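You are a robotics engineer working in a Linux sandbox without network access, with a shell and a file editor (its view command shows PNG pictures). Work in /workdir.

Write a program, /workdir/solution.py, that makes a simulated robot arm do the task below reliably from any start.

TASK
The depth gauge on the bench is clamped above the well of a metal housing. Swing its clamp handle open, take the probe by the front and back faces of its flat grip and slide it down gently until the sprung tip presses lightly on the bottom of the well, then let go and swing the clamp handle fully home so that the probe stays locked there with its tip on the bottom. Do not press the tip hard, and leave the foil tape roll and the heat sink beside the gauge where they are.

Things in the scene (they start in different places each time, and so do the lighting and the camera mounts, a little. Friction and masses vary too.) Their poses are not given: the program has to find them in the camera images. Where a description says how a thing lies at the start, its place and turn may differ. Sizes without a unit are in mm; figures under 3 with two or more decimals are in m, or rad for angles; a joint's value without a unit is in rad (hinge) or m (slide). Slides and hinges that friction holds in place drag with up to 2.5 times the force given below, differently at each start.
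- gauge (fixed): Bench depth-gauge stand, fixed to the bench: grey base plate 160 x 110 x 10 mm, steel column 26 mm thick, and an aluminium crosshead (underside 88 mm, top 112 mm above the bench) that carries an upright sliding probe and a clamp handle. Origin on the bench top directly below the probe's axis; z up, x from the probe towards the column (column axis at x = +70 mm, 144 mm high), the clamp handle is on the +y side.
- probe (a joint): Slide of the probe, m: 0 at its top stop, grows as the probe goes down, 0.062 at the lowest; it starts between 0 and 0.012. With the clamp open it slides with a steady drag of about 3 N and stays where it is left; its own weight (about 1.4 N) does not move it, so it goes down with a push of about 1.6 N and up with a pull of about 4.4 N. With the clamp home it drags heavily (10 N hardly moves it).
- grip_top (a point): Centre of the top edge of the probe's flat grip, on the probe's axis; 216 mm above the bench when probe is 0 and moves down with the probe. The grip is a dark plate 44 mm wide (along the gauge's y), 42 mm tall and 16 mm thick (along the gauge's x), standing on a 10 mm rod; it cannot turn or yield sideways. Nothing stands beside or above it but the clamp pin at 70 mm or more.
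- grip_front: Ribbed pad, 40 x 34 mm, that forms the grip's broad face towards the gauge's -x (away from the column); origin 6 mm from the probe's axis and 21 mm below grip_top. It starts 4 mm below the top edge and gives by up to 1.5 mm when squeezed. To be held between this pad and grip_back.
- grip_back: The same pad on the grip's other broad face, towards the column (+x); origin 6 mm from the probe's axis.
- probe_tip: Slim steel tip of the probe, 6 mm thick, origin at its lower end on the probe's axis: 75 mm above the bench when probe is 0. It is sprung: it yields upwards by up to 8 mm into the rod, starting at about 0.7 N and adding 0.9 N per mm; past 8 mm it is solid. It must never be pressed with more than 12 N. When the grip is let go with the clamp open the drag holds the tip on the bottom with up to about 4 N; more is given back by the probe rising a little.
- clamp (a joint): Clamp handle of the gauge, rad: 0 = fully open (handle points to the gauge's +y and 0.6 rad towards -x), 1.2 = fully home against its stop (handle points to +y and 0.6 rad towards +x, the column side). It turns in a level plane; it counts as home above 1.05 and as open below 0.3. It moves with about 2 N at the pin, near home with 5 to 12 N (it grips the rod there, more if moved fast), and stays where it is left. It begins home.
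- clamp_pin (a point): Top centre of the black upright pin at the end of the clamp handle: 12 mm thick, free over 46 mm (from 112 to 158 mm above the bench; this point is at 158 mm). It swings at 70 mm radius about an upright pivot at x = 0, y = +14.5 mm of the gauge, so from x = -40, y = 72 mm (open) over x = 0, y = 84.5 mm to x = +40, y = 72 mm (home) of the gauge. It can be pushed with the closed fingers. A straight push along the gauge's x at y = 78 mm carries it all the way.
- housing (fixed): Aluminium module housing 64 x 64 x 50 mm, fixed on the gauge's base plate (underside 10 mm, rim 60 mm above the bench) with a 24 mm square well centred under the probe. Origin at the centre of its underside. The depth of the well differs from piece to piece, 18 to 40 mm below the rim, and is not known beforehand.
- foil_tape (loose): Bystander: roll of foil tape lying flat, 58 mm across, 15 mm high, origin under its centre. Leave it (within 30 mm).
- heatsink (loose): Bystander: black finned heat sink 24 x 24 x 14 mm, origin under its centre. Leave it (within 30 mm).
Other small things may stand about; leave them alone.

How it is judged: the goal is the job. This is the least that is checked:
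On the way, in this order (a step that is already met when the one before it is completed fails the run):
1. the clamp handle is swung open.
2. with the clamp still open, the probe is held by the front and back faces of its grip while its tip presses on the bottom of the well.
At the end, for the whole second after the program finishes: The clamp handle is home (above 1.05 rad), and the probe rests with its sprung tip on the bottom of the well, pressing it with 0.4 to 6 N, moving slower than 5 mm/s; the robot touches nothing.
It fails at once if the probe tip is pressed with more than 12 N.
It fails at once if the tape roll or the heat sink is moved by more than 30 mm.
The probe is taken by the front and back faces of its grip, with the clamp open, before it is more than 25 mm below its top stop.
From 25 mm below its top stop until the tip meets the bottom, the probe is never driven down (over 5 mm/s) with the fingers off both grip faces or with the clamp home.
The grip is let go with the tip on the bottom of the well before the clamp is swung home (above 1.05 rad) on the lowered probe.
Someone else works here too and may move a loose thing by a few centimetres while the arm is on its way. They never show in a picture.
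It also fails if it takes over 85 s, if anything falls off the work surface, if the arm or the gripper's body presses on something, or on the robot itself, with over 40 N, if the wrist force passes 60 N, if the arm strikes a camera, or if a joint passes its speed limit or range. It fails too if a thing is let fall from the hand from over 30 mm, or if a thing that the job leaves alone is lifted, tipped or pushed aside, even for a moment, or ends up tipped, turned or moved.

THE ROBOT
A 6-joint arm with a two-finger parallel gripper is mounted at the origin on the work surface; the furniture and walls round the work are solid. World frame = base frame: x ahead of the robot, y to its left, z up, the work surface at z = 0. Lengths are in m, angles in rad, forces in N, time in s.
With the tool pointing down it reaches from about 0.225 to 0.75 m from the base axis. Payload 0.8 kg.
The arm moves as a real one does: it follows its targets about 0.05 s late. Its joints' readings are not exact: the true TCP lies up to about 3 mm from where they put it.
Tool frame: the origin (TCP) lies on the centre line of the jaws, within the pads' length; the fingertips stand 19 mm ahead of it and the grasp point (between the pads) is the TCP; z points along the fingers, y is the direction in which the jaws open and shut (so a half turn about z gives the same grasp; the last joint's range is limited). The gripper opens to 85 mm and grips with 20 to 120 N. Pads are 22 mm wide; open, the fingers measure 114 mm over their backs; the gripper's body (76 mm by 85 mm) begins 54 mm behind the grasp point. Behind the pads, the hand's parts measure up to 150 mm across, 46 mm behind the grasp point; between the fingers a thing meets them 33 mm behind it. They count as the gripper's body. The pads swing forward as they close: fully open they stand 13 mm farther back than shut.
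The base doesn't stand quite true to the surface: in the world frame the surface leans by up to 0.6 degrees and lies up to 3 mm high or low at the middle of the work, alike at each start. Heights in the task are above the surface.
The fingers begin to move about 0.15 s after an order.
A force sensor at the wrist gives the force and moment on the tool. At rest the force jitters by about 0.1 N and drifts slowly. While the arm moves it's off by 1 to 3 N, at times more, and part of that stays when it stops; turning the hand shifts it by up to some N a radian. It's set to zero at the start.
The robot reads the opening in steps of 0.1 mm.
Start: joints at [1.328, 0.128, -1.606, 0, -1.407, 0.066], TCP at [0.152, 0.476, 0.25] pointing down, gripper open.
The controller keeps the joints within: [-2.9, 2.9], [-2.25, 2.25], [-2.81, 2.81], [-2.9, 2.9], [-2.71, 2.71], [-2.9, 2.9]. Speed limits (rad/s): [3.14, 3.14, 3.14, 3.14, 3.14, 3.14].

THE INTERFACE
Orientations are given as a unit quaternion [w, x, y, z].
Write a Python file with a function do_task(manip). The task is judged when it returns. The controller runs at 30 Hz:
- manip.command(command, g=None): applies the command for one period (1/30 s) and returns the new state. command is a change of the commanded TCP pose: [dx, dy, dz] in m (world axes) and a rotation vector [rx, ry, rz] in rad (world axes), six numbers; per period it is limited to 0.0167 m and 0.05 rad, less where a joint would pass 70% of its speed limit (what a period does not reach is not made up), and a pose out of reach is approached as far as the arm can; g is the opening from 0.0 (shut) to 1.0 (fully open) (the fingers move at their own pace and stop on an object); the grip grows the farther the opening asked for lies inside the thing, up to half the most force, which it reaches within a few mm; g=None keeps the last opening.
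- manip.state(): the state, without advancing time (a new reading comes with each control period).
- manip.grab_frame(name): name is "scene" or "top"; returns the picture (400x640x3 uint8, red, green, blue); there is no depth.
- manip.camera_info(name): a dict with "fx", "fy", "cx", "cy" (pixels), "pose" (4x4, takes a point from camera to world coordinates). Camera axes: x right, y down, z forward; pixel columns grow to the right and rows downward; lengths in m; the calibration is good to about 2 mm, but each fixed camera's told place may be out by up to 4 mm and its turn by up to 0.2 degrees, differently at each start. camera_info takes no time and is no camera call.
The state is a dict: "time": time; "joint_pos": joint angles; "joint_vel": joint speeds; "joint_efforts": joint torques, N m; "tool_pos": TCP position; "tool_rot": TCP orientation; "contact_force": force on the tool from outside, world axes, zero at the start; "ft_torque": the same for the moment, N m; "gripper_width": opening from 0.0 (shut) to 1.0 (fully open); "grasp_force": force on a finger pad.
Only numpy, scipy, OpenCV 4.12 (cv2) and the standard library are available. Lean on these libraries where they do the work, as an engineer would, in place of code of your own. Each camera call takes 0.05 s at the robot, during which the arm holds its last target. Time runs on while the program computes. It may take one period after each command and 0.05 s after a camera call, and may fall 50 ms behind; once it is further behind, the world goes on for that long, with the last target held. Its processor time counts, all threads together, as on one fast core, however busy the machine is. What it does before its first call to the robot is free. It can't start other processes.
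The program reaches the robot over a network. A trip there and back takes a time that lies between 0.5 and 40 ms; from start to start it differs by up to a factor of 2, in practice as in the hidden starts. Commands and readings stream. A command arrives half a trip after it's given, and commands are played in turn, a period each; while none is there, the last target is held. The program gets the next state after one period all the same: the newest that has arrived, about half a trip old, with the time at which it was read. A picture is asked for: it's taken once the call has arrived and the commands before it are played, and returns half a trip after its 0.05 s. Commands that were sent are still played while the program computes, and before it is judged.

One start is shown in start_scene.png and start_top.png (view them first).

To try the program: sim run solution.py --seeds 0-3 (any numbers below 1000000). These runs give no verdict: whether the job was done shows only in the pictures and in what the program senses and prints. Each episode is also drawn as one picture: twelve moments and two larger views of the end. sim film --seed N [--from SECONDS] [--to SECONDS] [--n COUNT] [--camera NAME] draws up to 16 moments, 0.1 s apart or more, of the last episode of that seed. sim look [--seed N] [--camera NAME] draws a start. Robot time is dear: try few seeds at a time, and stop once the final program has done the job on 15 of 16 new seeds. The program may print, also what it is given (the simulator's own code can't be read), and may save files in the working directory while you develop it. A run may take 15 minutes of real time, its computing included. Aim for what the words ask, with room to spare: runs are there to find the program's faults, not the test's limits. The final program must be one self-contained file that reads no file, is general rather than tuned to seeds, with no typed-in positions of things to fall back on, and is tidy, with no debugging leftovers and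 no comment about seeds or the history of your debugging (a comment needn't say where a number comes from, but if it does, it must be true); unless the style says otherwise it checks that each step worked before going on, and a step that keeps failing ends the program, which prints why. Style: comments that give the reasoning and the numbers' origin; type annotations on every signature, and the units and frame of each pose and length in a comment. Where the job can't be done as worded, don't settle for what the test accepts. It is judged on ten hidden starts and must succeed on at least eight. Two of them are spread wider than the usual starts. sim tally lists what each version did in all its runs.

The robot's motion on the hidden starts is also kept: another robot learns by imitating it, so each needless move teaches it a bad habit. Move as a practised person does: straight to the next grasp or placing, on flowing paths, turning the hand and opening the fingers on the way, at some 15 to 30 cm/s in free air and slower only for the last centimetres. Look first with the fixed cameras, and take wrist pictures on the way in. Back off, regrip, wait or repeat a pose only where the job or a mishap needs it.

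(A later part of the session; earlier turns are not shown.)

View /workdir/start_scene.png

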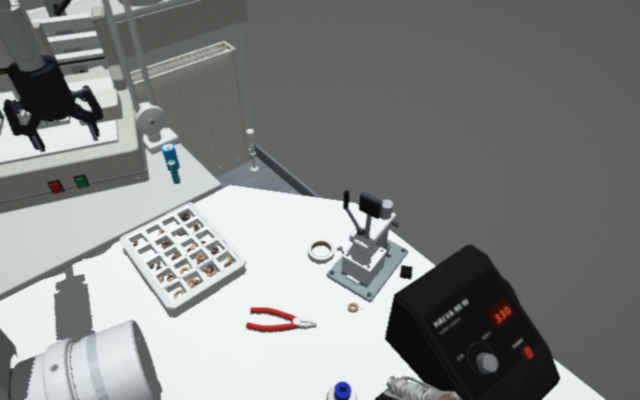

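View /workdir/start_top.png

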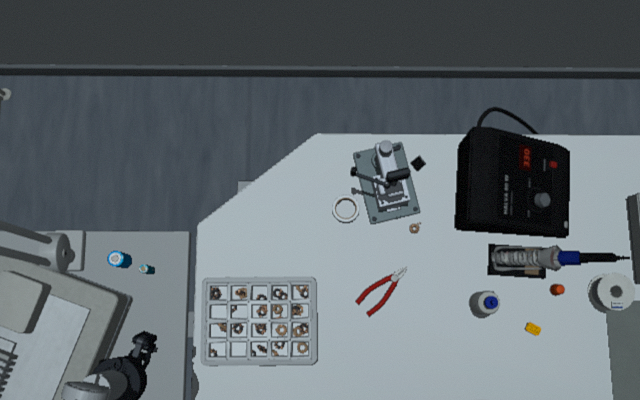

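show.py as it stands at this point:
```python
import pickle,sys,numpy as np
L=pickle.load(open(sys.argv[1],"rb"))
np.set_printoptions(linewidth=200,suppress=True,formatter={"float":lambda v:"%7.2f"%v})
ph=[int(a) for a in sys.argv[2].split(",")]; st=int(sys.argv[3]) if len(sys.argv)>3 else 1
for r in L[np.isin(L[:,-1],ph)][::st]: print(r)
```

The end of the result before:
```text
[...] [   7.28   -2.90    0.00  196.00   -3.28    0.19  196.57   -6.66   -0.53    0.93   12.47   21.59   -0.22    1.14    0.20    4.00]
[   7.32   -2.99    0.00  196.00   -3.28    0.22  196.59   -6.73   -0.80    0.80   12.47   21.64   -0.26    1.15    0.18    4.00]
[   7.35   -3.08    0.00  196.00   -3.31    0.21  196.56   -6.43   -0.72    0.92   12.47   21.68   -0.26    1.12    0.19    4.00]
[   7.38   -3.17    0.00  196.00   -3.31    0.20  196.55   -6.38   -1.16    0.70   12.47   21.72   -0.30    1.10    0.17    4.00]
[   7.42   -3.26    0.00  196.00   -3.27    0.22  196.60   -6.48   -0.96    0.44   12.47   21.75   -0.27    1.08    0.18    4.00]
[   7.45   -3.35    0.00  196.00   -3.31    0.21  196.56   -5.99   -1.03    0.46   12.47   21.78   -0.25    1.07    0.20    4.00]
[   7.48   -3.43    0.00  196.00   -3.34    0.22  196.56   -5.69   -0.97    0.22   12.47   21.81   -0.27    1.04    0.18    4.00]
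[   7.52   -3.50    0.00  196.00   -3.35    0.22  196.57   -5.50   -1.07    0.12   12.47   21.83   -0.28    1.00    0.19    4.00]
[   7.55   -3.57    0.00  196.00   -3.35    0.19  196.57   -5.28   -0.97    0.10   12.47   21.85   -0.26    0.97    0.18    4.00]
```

```bash
cd /workdir; python3 show.py data/log091729.pkl 5,6,7 | cut -c1-100
```

```bash
cd /workdir; python3 show.py data/log091729.pkl 8,9 | cut -c1-100
```

View /workdir/pics/film_19_0.png

```text
[   7.58   -3.57    0.00  195.60   -3.34    0.20  196.56   -5.11   -1.05    0.54   12.47   21.94   -
[   7.62   -3.57    0.00  195.20   -3.30    0.20  196.57   -6.18   -0.87    3.49   12.47   22.29   -
[   7.65   -3.57    0.00  194.80   -3.30    0.21  196.52   -6.97   -1.02    5.33   12.47   22.51   -
[   7.68   -3.57    0.00  194.40   -3.29    0.20  196.42   -7.49   -0.99    5.39   12.47   22.53   -
[   7.72   -3.57    0.00  194.00   -3.30    0.19  196.22   -7.19   -0.95    5.18   12.47   22.57   -
[   7.75   -3.57    0.00  193.60   -3.30    0.20  195.98   -7.52   -0.97    5.13   12.47   22.61   -
[   7.78   -3.57    0.00  193.20   -3.31    0.21  195.67   -7.11   -0.80    4.89   12.47   22.65   -
[   7.82   -3.57    0.00  192.80   -3.29    0.20  195.44   -7.22   -0.96    5.17   12.47   22.69   -
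[   7.85   -3.57    0.00  192.40   -3.29    0.21  195.19   -7.26   -1.21    5.39   12.47   22.74   -
[   7.88   -3.57    0.00  192.00   -3.33    0.20  194.87   -7.46   -1.28    5.78   12.47   22.78   -
[   7.92   -3.57    0.00  191.60   -3.31    0.22  194.59   -7.33   -0.60    5.63   12.47   22.80   -
[   7.95   -3.57    0.00  191.20   -3.32    0.22  194.20   -7.56   -1.14    5.48   12.47   22.81   -
[   7.98   -3.57    0.00  190.80   -3.30    0.23  193.83   -7.80   -1.43    5.41   12.47   22.81   -
[   8.02   -3.57    0.00  190.40   -3.31    0.22  193.42   -7.69   -1.48    5.60   12.47   22.81   -
[   8.05   -3.57    0.00  190.00   -3.30    0.22  193.03   -7.37   -0.90    5.25   12.47   22.81   -
[   8.08   -3.57    0.00  189.60   -3.31    0.18  192.63   -7.27   -1.01    5.51   12.47   22.81   -
[   8.12   -3.57    0.00  189.20   -3.29    0.20  192.21   -7.62   -1.04    5.60   12.47   22.81   -
[   8.15   -3.57    0.00  188.80   -3.31    0.21  191.81   -7.77   -1.17    5.55   12.47   22.81   -
[   8.18   -3.57    0.00  188.40   -3.31    0.21  191.42   -7.60   -1.21    5.54   12.47   22.81   -
[   8.22   -3.57    0.00  188.00   -3.31    0.20  190.98   -7.94   -1.17    5.73   12.47   22.81   -
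[   8.25   -3.57    0.00  187.60   -3.31    0.17  190.59   -7.90   -1.65    5.80   12.47   22.81   -
[   8.28   -3.57    0.00  187.20   -3.30    0.20  190.22   -7.81   -1.29    5.56   12.47   22.81   -
[   8.32   -3.57    0.00  186.80   -3.30    0.23  189.81   -7.94   -1.30    5.85   12.47   22.81   -
[   8.35   -3.57    0.00  186.40   -3.31    0.22  189.41   -8.21   -1.76    6.08   12.47   22.81   -
[   8.38   -3.57    0.00  186.00   -3.33    0.19  188.93   -8.14   -1.33    5.86   12.47   22.81   -
[   8.42   -3.57    0.00  185.60   -3.32    0.21  188.60   -8.09   -1.29    5.77   12.47   22.81   -
[   8.45   -3.57    0.00  185.20   -3.31    0.22  188.21   -8.05   -1.18    5.90   12.47   22.81   -
[   8.48   -3.57    0.00  184.80   -3.33    0.23  187.77   -7.75   -1.50    5.78   12.47   22.81   -
[   8.52   -3.57    0.00  184.40   -3.33    0.21  187.40   -7.87   -1.18    5.47   12.47   22.81   -
[   8.55   -3.57    0.00  184.00   -3.33    0.25  186.98   -7.77   -1.21    5.39   12.47   22.81   -
[   8.58   -3.57    0.00  183.60   -3.35    0.19  186.55   -7.71   -1.10    5.22   12.47   22.81   -
[   8.62   -3.57    0.00  183.20   -3.34    0.23  186.15   -7.94   -1.87    5.27   12.47   22.81   -
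[   8.65   -3.57    0.00  182.80   -3.34    0.19  185.77   -7.94   -1.85    5.22   12.47   22.81   -
[   8.68   -3.57    0.00  182.40   -3.33    0.19  185.37   -7.97   -1.44    5.19   12.47   22.81   -
[   8.72   -3.57    0.00  182.00   -3.34    0.24  184.94   -7.77   -1.46    5.77   12.47   22.81   -
[   8.75   -3.57    0.00  181.60   -3.33    0.22  184.54   -7.52   -1.19    5.36   12.47   22.81   -
[   8.78   -3.57    0.00  181.20   -3.32    0.21  184.18   -7.29   -1.30    5.41   12.47   22.81   -
[   8.82   -3.57    0.00  180.80   -3.33    0.22  183.76   -7.92   -0.99    5.06   12.47   22.81   -
[   8.85   -3.57    0.00  180.40   -3.32    0.20  183.36   -7.92   -1.04    5.24   12.47   22.81   -
[   8.88   -3.57    0.00  180.00   -3.33    0.22  182.94   -7.88   -1.12    5.23   12.47   22.80   -
[   8.92   -3.57    0.00  179.60   -3.34    0.20  182.56   -8.00   -1.29    5.67   12.47   22.81   -
[   8.95   -3.57    0.00  179.20   -3.35    0.25  182.16   -8.56   -1.42    5.45   12.47   22.81   -
[   8.98   -3.57    0.00  178.80   -3.34    0.16  181.75   -8.19   -1.61    5.86   12.47   22.80   -
[   9.02   -3.57    0.00  178.40   -3.34    0.20  181.34   -8.22   -1.47    5.65   12.47   22.80   -
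[   9.05   -3.57    0.00  178.00   -3.31    0.20  180.96   -8.47   -1.74    5.35   12.47   22.80   -
[   9.08   -3.57    0.00  177.60   -3.30    0.18  180.56   -8.65   -1.62    5.61   12.47   22.80   -
[   9.12   -3.57    0.00  177.20   -3.33    0.19  180.14   -8.31   -1.69    5.48   12.47   22.80   -
[   9.15   -3.57    0.00  176.80   -3.35    0.19  179.73   -7.87   -1.39    5.54   12.47   22.80   -
[   9.18   -3.57    0.00  176.40   -3.34    0.20  179.32   -8.03   -1.43    5.72   12.47   22.80   -
[   9.22   -3.57    0.00  176.00   -3.35    0.19  178.93   -8.20   -1.71    5.52   12.47   22.80   -
[   9.25   -3.57    0.00  175.60   -3.31    0.17  178.53   -8.03   -1.36    5.81   12.47   22.80   -
[   9.28   -3.57    0.00  175.20   -3.34    0.20  178.12   -7.89   -1.40    5.89   12.47   22.80   -
[   9.32   -3.57    0.00  174.80   -3.35    0.18  177.73   -7.86   -1.30    5.58   12.47   22.80   -
[   9.35   -3.57    0.00  174.40   -3.36    0.21  177.32   -7.43   -1.37    5.50   12.47   22.80   -
[   9.38   -3.57    0.00  174.00   -3.35    0.19  176.91   -7.56   -1.18    5.40   12.47   22.80   -
[   9.42   -3.57    0.00  173.60   -3.36    0.17  176.52   -7.91   -1.42    5.44   12.47   22.80   -
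[   9.45   -3.57    0.00  173.20   -3.35    0.22  176.11   -7.99   -1.28    5.48   12.47   22.80   -
[   9.48   -3.57    0.00  172.80   -3.35    0.22  175.70   -7.77   -1.52    5.41   12.47   22.80   -
[   9.52   -3.57    0.00  172.40   -3.36    0.20  175.33   -7.94   -1.47    5.07   12.47   22.80   -
[   9.55   -3.57    0.00  172.00   -3.33    0.18  174.92   -7.82   -1.43    5.26   12.47   22.80   -
[   9.58   -3.57    0.00  171.60   -3.36    0.22  174.51   -7.99   -1.42    5.50   12.47   22.80   -
[   9.62   -3.57    0.00  171.20   -3.36    0.24  174.10   -7.69   -1.59    5.58   12.47   22.80   -
[   9.65   -3.57    0.00  170.80   -3.36    0.19  173.71   -8.02   -1.94    5.64   12.47   22.80   -
[   9.68   -3.57    0.00  170.40   -3.34    0.21  173.32   -7.95   -1.82    5.57   12.47   22.80   -
[   9.72   -3.57    0.00  170.00   -3.34    0.18  172.90   -8.30   -1.71    5.25   12.47   22.80   -
[   9.75   -3.57    0.00  169.60   -3.35    0.23  172.49   -8.17   -1.89    5.42   12.47   22.80   -
[   9.78   -3.57    0.00  169.20   -3.34    0.18  172.10   -8.11   -1.72    5.40   12.47   22.80   -
[   9.82   -3.57    0.00  168.80   -3.37    0.21  171.67   -7.75   -1.55    5.46   12.47   22.80   -
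[   9.85   -3.57    0.00  168.40   -3.37    0.19  171.28   -7.73   -1.47    5.95   12.47   22.80   -
[   9.88   -3.57    0.00  168.00   -3.35    0.21  170.87   -8.11   -1.69    5.54   12.47   22.80   -
[   9.92   -3.57    0.00  167.60   -3.34    0.19  170.52   -8.00   -1.38    5.82   12.47   22.80   -
[   9.95   -3.57    0.00  167.20   -3.38    0.19  170.08   -8.07   -1.47    5.85   12.47   22.80   -
[   9.98   -3.57    0.00  166.80   -3.34    0.19  169.71   -8.49   -1.50    6.28   12.47   22.88   -
[  10.02   -3.57    0.00  166.40   -3.36    0.20  169.37   -8.90   -1.43    6.61   12.47   22.93   -
[  10.05   -3.57    0.00  166.00   -3.37    0.19  169.02   -8.86   -1.19    6.97   12.47   22.97   -
[  10.08   -3.57    0.00  165.60   -3.33    0.20  168.76   -8.67   -1.06    7.41   12.47   23.00   -
[  10.12   -3.57    0.00  165.20   -3.33    0.21  168.42   -8.49   -1.37    7.70   12.47   23.04   -
[  10.15   -3.57    0.00  164.80   -3.34    0.19  168.08   -8.68   -1.03    7.98   12.47   23.07   -
[  10.18   -3.57    0.00  164.80   -3.34    0.18  167.75   -8.79   -1.23    7.99   12.47   23.09   -
[  10.22   -3.57    0.00  164.80   -3.36    0.22  167.53   -9.04   -1.43    8.10   12.47   23.10   -
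[  10.25   -3.57    0.00  164.80   -3.39    0.21  167.49   -9.06   -1.47    8.24   12.47   23.08   -
[  10.28   -3.57    0.00  164.80   -3.36    0.22  167.52   -8.68   -1.38    8.06   12.47   23.09   -
[  10.32   -3.57    0.00  164.80   -3.37    0.20  167.51   -8.97   -1.61    8.03   12.47   23.09   -
[  10.35   -3.57    0.00  164.80   -3.33    0.22  167.54   -8.86   -1.56    8.06   12.47   23.09   -
[  10.38   -3.57    0.00  164.80   -3.36    0.20  167.52   -9.00   -1.50    8.10   12.47   23.09   -
[  10.42   -3.57    0.00  164.80   -3.36    0.20  167.50   -8.98   -1.53    8.24   12.47   23.09   -
[  10.45   -3.57    0.00  164.80   -3.37    0.21  167.50   -8.87   -1.46    8.01   12.47   23.09   -
[  10.48   -3.57    0.00  164.80   -3.34    0.22  167.55   -8.76   -1.52    8.11   12.47   23.09   -
[  10.52   -3.57    0.00  164.80   -3.32    0.20  167.50   -8.86   -1.42    8.06   12.47   23.09   -
[  10.55   -3.57    0.00  164.80   -3.35    0.20  167.48   -8.76   -1.42    8.07   12.47   23.09   -
[  10.58   -3.57    0.00  164.80   -3.36    0.20  167.51   -8.84   -1.54    8.01   12.47   23.09   -
[  10.62   -3.57    0.00  164.80   -3.33    0.16  167.54   -8.91   -1.46    8.20   12.47   23.09   -
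[  10.65   -3.57    0.00  164.80   -3.33    0.21  167.54   -8.79   -1.43    8.17   12.47   23.09   -
[  10.68   -3.57    0.00  164.80   -3.33    0.20  167.52   -8.74   -1.42    8.09   12.47   23.09   -
[  10.72   -3.57    0.00  164.80   -3.32    0.19  167.55   -8.85   -1.50    8.15   12.47   23.09   -
[  10.75   -3.57    0.00  164.80   -3.35    0.20  167.52   -9.05   -1.35    8.05   12.47   23.09   -
[  10.78   -3.57    0.00  164.80   -3.35    0.18  167.52   -8.92   -1.65    8.11   12.47   23.09   -
[  10.82   -3.57    0.00  164.80   -3.23    0.22  167.48   -6.54   -1.69    4.63   13.87   11.83   -
[  10.85   -3.57    0.00  164.80   -2.75    0.33  167.33   -2.08    0.51   -0.16   18.38    0.00    
[  10.88   -3.57    0.00  164.80   -1.83    0.53  167.16   -1.72    0.34    0.61   23.22    0.00    
[  10.92   -3.57    0.00  164.80   -1.41    0.65  166.94   -1.53    0.41   -0.20   28.16    0.00    
[  10.95   -3.57    0.00  164.80   -1.43    0.66  166.74   -1.84    0.43   -0.34   33.11    0.00    
[  10.98   -3.57    0.00  164.80   -1.51    0.69  166.52   -1.75    0.39   -0.31   38.05    0.00    
[  11.02   -3.57    0.00  164.80   -1.61    0.69  166.34   -1.85    0.30   -0.37   39.77    0.00    
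[  11.05   -3.57    0.00  164.80   -1.67    0.68  166.16   -1.72    0.43   -0.29   39.99    0.00   -
[  11.08   -3.57    0.00  164.80   -1.74    0.64  166.00   -2.09    0.19   -0.63   39.99    0.00    
[  11.12   -3.57    0.00  164.80   -1.77    0.66  165.88   -2.45    0.20   -0.48   39.99    0.00    
[  11.15   -3.57    0.00  164.80   -1.86    0.66  165.80   -2.30    0.39   -0.58   39.99    0.00    
[  11.18   -3.57    0.00  164.80   -1.90    0.64  165.71   -2.23    0.40   -0.56   39.99    0.00    
[  11.22   -3.57    0.00  164.80   -1.92    0.62  165.67   -2.46    0.58   -0.82   39.99    0.00    
[  11.25   -3.57    0.00  164.80   -1.97    0.65  165.59   -2.29    0.30   -0.46   39.99    0.00   -
```

```text
[  11.28   -3.57    0.00  165.51   -1.95    0.60  165.61   -2.37    0.23   -0.61   39.99    0.00   -
[  11.32   -3.58    0.01  166.80   -2.12    0.61  165.64   -2.26    0.13   -0.52   39.99    0.00   -
[  11.35   -3.62    0.05  169.31   -2.75    0.52  165.85   -2.52    0.61   -1.04   39.99    0.00    
[  11.38   -3.72    0.15  172.80   -3.52    0.41  167.06   -2.48    0.32   -1.25   39.99    0.00    
[  11.42   -3.95    0.38  177.29   -4.14    0.38  169.66   -2.37   -0.70   -2.42   39.99    0.00    
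[  11.45   -4.39    0.83  182.75   -4.58    0.44  173.66   -2.14   -0.33   -2.31   39.99    0.00   -
[  11.48   -5.18    1.64  189.15   -4.86    0.73  179.05   -2.01    0.15   -2.09   39.99    0.00   -
[  11.52   -6.52    3.01  196.39   -5.29    1.41  185.44   -1.87   -0.39   -1.64   39.99    0.00   -
[  11.55   -8.48    5.00  203.55   -6.06    2.51  192.72   -1.93   -0.14   -0.87   39.99    0.00   -
[  11.58  -10.86    7.43  209.67   -7.46    4.19  200.27   -1.98    0.31   -0.12   39.99    0.00   -
[  11.62  -13.65   10.26  214.83   -9.33    6.45  207.50   -2.34   -0.63    0.93   39.99    0.00   -
[  11.65  -16.83   13.50  219.13  -11.65    9.21  213.82   -1.06   -0.40    1.94   39.99    0.00   -
[  11.68  -20.45   17.19  222.64  -14.37   12.41  219.06   -1.74   -1.02    1.71   39.99    0.00   -
[  11.72  -24.56   21.38  225.39  -17.47   16.06  223.43   -1.69   -0.90    1.16   39.99    0.00   -
[  11.75  -29.23   26.14  227.37  -21.16   20.17  226.73   -1.49   -1.28    0.98   39.99    0.00   -
[  11.78  -34.50   31.51  228.52  -25.52   24.74  229.10   -0.99   -1.24    0.95   39.99    0.00   -
[  11.82  -40.38   37.50  228.79  -30.55   29.93  230.51   -2.40   -0.72    1.08   39.99    0.00   -
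[  11.85  -46.83   44.07  228.31  -36.29   35.69  230.99   -1.90   -0.84    1.33   39.99    0.00   -
[  11.88  -52.84   50.19  227.09  -42.80   41.94  230.70   -2.61   -0.79   -0.07   39.99    0.00   -
[  11.92  -58.04   55.48  225.16  -49.35   48.27  229.70   -1.32    0.39    1.41   38.59    0.00    
[  11.95  -62.39   59.92  222.61  -55.24   54.21  228.07   -1.23    0.06   -0.14   34.08    0.00    
[  11.98  -65.96   63.55  219.51  -60.25   59.31  225.79   -2.48    0.72    0.61   29.24    0.00    
[  12.02  -68.84   66.48  215.88  -64.32   63.59  222.92   -3.17    0.16   -0.40   24.29    0.00    
[  12.05  -71.11   68.79  211.72  -67.51   66.96  219.51   -2.74    1.40   -0.48   19.35    0.00    
[  12.08  -72.81   70.52  206.95  -69.97   69.60  215.53   -2.19    1.17    0.46   14.30    0.00    
[  12.12  -73.95   71.68  201.48  -71.81   71.59  210.95   -2.03    0.70    0.37    9.35    0.00    
[  12.15  -74.48   72.23  195.24  -73.02   72.96  205.94   -1.51    0.54    0.31    4.41    0.00    
[  12.18  -74.48   72.27  188.06  -73.65   73.75  200.28   -2.15    0.91    1.06    0.54    0.00    
[  12.22  -74.15   72.27  180.38  -73.73   74.03  193.71   -2.66    0.13    1.35    0.11    0.00    
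[  12.25  -73.50   72.27  173.62  -73.39   74.07  186.37   -2.12    1.62   -0.03    0.00    0.00    
[  12.28  -72.51   72.27  167.93  -72.98   74.08  178.88   -2.02    0.62   -0.94    0.00    0.00    
[  12.32  -71.16   72.27  163.35  -72.46   73.97  172.02   -1.93    0.81   -1.29    0.00    0.00    
[  12.35  -69.45   72.27  159.99  -71.64   73.83  166.34   -1.89    0.97   -1.46    0.00    0.00    
[  12.38  -67.51   72.27  157.97  -70.40   73.66  162.04   -2.79    0.86   -1.46    0.00    0.00    
[  12.42  -65.38   72.27  157.09  -68.89   73.43  158.97   -3.13    1.42   -1.64    0.00    0.00    
[  12.45  -62.59   72.27  157.00  -67.09   73.21  157.18   -3.33    0.73   -0.79    0.00    0.00    
[  12.48  -59.13   72.27  157.00  -64.51   73.08  156.73   -2.76    0.93   -0.33    0.00    0.00   -
[  12.52  -56.49   72.27  157.00  -61.42   73.35  156.97  -11.31    7.01    1.34   -0.00    5.49    
[  12.55  -54.73   72.80  157.00  -59.56   74.71  157.16  -12.38    8.56    1.55   -0.00    5.33    
[  12.58  -53.04   73.89  157.00  -57.89   75.88  157.13  -11.91    8.49    1.17   -0.00    5.22    
[  12.62  -51.06   75.08  157.00  -56.02   76.98  157.17  -13.79   10.73    2.54   -0.00    5.80    
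[  12.65  -48.71   76.38  157.00  -54.13   78.16  157.14  -12.37    9.70    1.14   -0.00    5.18    
[  12.68  -45.95   77.76  157.00  -51.99   79.46  157.15  -12.36    8.45   -0.18   -0.00    4.77    
[  12.72  -42.91   79.11  157.00  -49.48   80.83  157.15  -11.77    8.48   -0.82   -0.00    4.48    
[  12.75  -39.81   80.32  157.00  -46.57   82.20  157.13  -11.69    8.92   -0.08   -0.00    4.25    
[  12.78  -36.65   81.38  157.00  -43.36   83.58  157.17  -10.63    9.39   -0.90   -0.00    4.02    
[  12.82  -33.44   82.29  157.00  -39.99   84.83  157.16  -10.08    8.85   -1.71   -0.00    3.70    
[  12.85  -30.19   83.04  157.00  -36.52   85.73  157.17   -8.95    6.82   -1.39   -0.00    3.10    
[  12.88  -26.91   83.64  157.00  -33.06   86.48  157.18   -8.27    6.49   -1.37   -0.00    2.85    
[  12.92  -23.61   84.08  157.00  -29.62   87.02  157.18   -7.63    5.05   -2.03   -0.00    2.65    
[  12.95  -20.29   84.36  157.00  -26.21   87.49  157.21   -7.24    4.58   -1.30   -0.00    2.49    
[  12.98  -16.96   84.49  157.00  -22.79   87.74  157.26   -6.91    4.52   -1.47   -0.00    2.36    
[  13.02  -13.63   84.45  157.00  -19.36   87.88  157.27   -6.27    3.65   -2.25   -0.00    2.25    
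[  13.05  -10.30   84.26  157.00  -15.96   87.81  157.24   -6.28    4.17   -1.49   -0.00    2.16    
[  13.08   -6.98   83.91  157.00  -12.52   87.58  157.32   -5.41    4.44   -1.19   -0.00    2.08    
[  13.12   -3.69   83.40  157.00   -9.14   87.17  157.33   -6.62    4.77   -1.46   -0.00    2.01    
[  13.15   -0.47   82.75  157.00   -5.77   86.68  157.36   -5.32    3.72   -1.95   -0.00    1.95    
[  13.18    2.22   82.08  157.00   -2.49   86.04  157.34   -5.69    4.20   -1.31   -0.00    1.89    
[  13.22    4.25   81.50  157.00    0.56   85.24  157.35   -5.49    3.52   -1.34   -0.00    1.84    
[  13.25    5.81   81.01  157.00    3.10   84.50  157.34   -5.38    3.91   -1.59   -0.00    1.79    
[  13.28    6.96   80.62  157.00    5.11   83.69  157.33   -5.41    3.38   -1.50   -0.00    1.74    
[  13.32    7.85   80.31  157.00    6.58   82.92  157.42   -5.31    3.31   -0.77   -0.00    1.70    
[  13.35    8.58   80.04  157.00    7.63   82.24  157.50   -5.13    3.63   -0.52   -0.00    1.67    
[  13.38    9.13   79.83  157.00    8.33   81.70  157.57   -5.25    3.72   -1.17   -0.00    1.66    
[  13.42    9.66   79.63  157.00    8.88   81.25  157.62   -5.54    4.19   -0.84   -0.00    1.65    
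[  13.45   10.12   79.44  157.00    9.33   80.89  157.67   -5.83    4.34   -0.57   -0.00    1.65    
[  13.48   10.58   79.25  157.00    9.80   80.54  157.70   -6.01    4.21   -1.05   -0.00    1.65    
[  13.52   11.05   79.06  157.00   10.27   80.24  157.75   -5.75    4.37   -0.86   -0.00    1.65    
[  13.55   11.51   78.86  157.00   10.70   79.96  157.75   -5.56    4.12   -1.16   -0.00    1.65    
[  13.58   11.97   78.67  157.00   11.22   79.69  157.78   -5.36    3.59   -1.03   -0.00    1.64    
[  13.62   12.42   78.46  157.00   11.73   79.41  157.79   -5.46    3.68   -1.34   -0.00    1.64    
[  13.65   12.88   78.26  157.00   12.23   79.16  157.79   -5.64    3.39   -1.35   -0.00    1.63    
[  13.68   13.33   78.05  157.00   12.78   78.89  157.80   -5.12    3.55   -0.93   -0.00    1.62    
[  13.72   13.79   77.84  157.00   13.24   78.67  157.77   -5.35    3.74   -1.12   -0.00    1.61    
[  13.75   14.24   77.63  157.00   13.77   78.43  157.80   -5.11    3.68   -0.82   -0.00    1.61    
[  13.78   14.69   77.41  157.00   14.27   78.15  157.78   -5.09    3.73   -0.56   -0.00    1.60    
[  13.82   15.14   77.19  157.00   14.74   77.89  157.77   -5.30    3.38   -0.73   -0.00    1.60    
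[  13.85   15.59   76.96  157.00   15.19   77.62  157.75   -5.42    3.78   -0.31   -0.00    1.60    
[  13.88   16.03   76.74  157.00   15.69   77.38  157.78   -5.47    3.83   -0.58   -0.00    1.60    
[  13.92   16.47   76.51  157.00   16.14   77.10  157.75   -5.81    3.59   -0.53   -0.00    1.60    
[  13.95   16.92   76.27  157.00   16.56   76.86  157.73   -6.24    3.97   -0.14   -0.00    1.96    
[  13.98   17.36   76.03  157.00   16.72   76.77  157.67   -8.74    6.48    1.22   -0.00    3.14    
[  14.02   17.80   75.80  157.00   16.80   76.79  157.67   -9.23    6.65    1.56   -0.00    3.42    
[  14.05   18.23   75.55  157.00   16.86   76.76  157.61  -10.64    7.07    1.78   -0.00    4.12    
[  14.08   18.67   75.31  157.00   16.97   76.74  157.64  -11.68    7.38    2.77   -0.00    4.69    
[  14.12   19.10   75.06  157.00   17.01   76.76  157.54  -12.71    7.40    3.32   -0.00    5.30    
[  14.15   19.53   74.80  157.00   17.10   76.77  157.52  -13.99    8.41    3.76   -0.00    5.89    
[  14.18   19.96   74.55  157.00   17.18   76.72  157.50  -15.07    8.40    4.53   -0.00    6.48    
[  14.22   20.39   74.29  157.00   17.25   76.68  157.45  -16.31    8.70    5.00   -0.00    7.08    
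[  14.25   20.82   74.03  157.00   17.32   76.72  157.44  -17.46    9.23    5.73   -0.00    7.67    
[  14.28   21.24   73.77  157.00   17.42   76.68  157.46  -18.70    9.67    6.16   -0.00    8.26    
[  14.32   21.66   73.50  157.00   17.47   76.68  157.39  -19.92   10.18    6.93   -0.00    8.84    
[  14.35   22.08   73.23  157.00   17.57   76.64  157.38  -20.84   10.41    7.37   -0.00    9.43    
[  14.38   22.50   72.96  157.00   17.65   76.64  157.36  -22.08   10.66    7.88   -0.00   10.02    
[  14.42   22.92   72.68  157.00   17.74   76.61  157.36  -22.98   11.36    8.68   -0.00   10.59    
[  14.45   23.33   72.40  157.00   17.78   76.59  157.32  -24.37   11.62    9.11   -0.00   11.17    
[  14.48   23.75   72.11  157.00   17.84   76.58  157.26  -25.42   12.13    9.81   -0.11   11.76    
[  14.52   23.75   72.11  157.00   17.93   76.58  157.28  -26.30   12.54   10.46   -0.11   12.24    
[  14.55   23.75   72.11  157.00   17.91   76.60  157.24  -26.45   12.15   10.61   -0.11   12.26    
[  14.58   23.75   72.11  157.00   17.90   76.58  157.24  -26.31   12.18   10.33   -0.11   12.26    
[  14.62   23.75   72.11  157.00   17.91   76.60  157.25  -26.41   11.98   10.58   -0.11   12.25    
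[  14.65   23.05   72.15  157.05   17.90   76.59  157.26  -26.46   11.97   10.42   -0.11   12.25    
[  14.68   21.78   72.29  157.27   17.82   76.54  157.35  -24.43   12.71    9.84   -0.11   11.36    
[  14.72   19.57   72.94  158.23   17.55   76.53  157.51  -19.42   11.73    7.13   -0.00    8.80    
[  14.75   17.05   74.27  160.24   17.05   76.58  157.93  -12.40    8.51   -0.09   -0.00    5.23    
[  14.78   14.53   76.34  163.33   16.48   76.17  158.92   -3.69    1.19   -2.52   -0.00    0.76    
[  14.82   12.11   79.07  167.43   15.86   75.60  161.36   -2.19   -0.32   -1.17   -0.00    0.00   -
[  14.85    9.80   82.44  172.49   14.60   76.51  165.37   -1.87   -0.70   -1.77   -0.00    0.00   -
[  14.88    7.60   86.42  178.45   12.20   78.94  170.28   -2.36   -1.29   -1.73    0.00    0.00   -
[  14.92    5.50   90.98  185.29    9.40   82.35  176.04   -2.55   -1.10   -1.68    0.00    0.00   -
[  14.95    3.74   95.48  192.04    6.99   86.52  182.66   -3.17   -0.24   -0.66    0.00    0.00    
[  14.98    2.36   99.45  198.00    5.13   91.14  189.87   -3.35    0.94   -0.66    0.00    0.00    
[  15.02    1.28  102.89  203.17    3.86   95.67  196.83   -3.17   -0.14   -0.64    0.00    0.00    
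[  15.05    0.43  105.79  207.52    3.02   99.76  203.13   -2.97    0.23    1.74    0.00    0.00    
[  15.08   -0.22  108.15  211.05    2.40  103.24  208.36   -2.57    2.00    0.99    0.00    0.00    
[  15.12   -0.70  109.96  213.77    1.84  106.15  212.46   -2.17    1.33    1.11    0.00    0.00    
[  15.15   -1.02  111.21  215.64    1.24  108.46  215.38   -2.87    1.48    0.64    0.00    0.00    
[  15.18   -1.18  111.81  216.54    0.72  110.13  217.27   -1.96    1.50    0.87    0.00    0.00    
[  15.22   -1.25  112.11  217.00    0.31  111.17  218.26   -1.98    0.75    0.55    0.00    0.00
```

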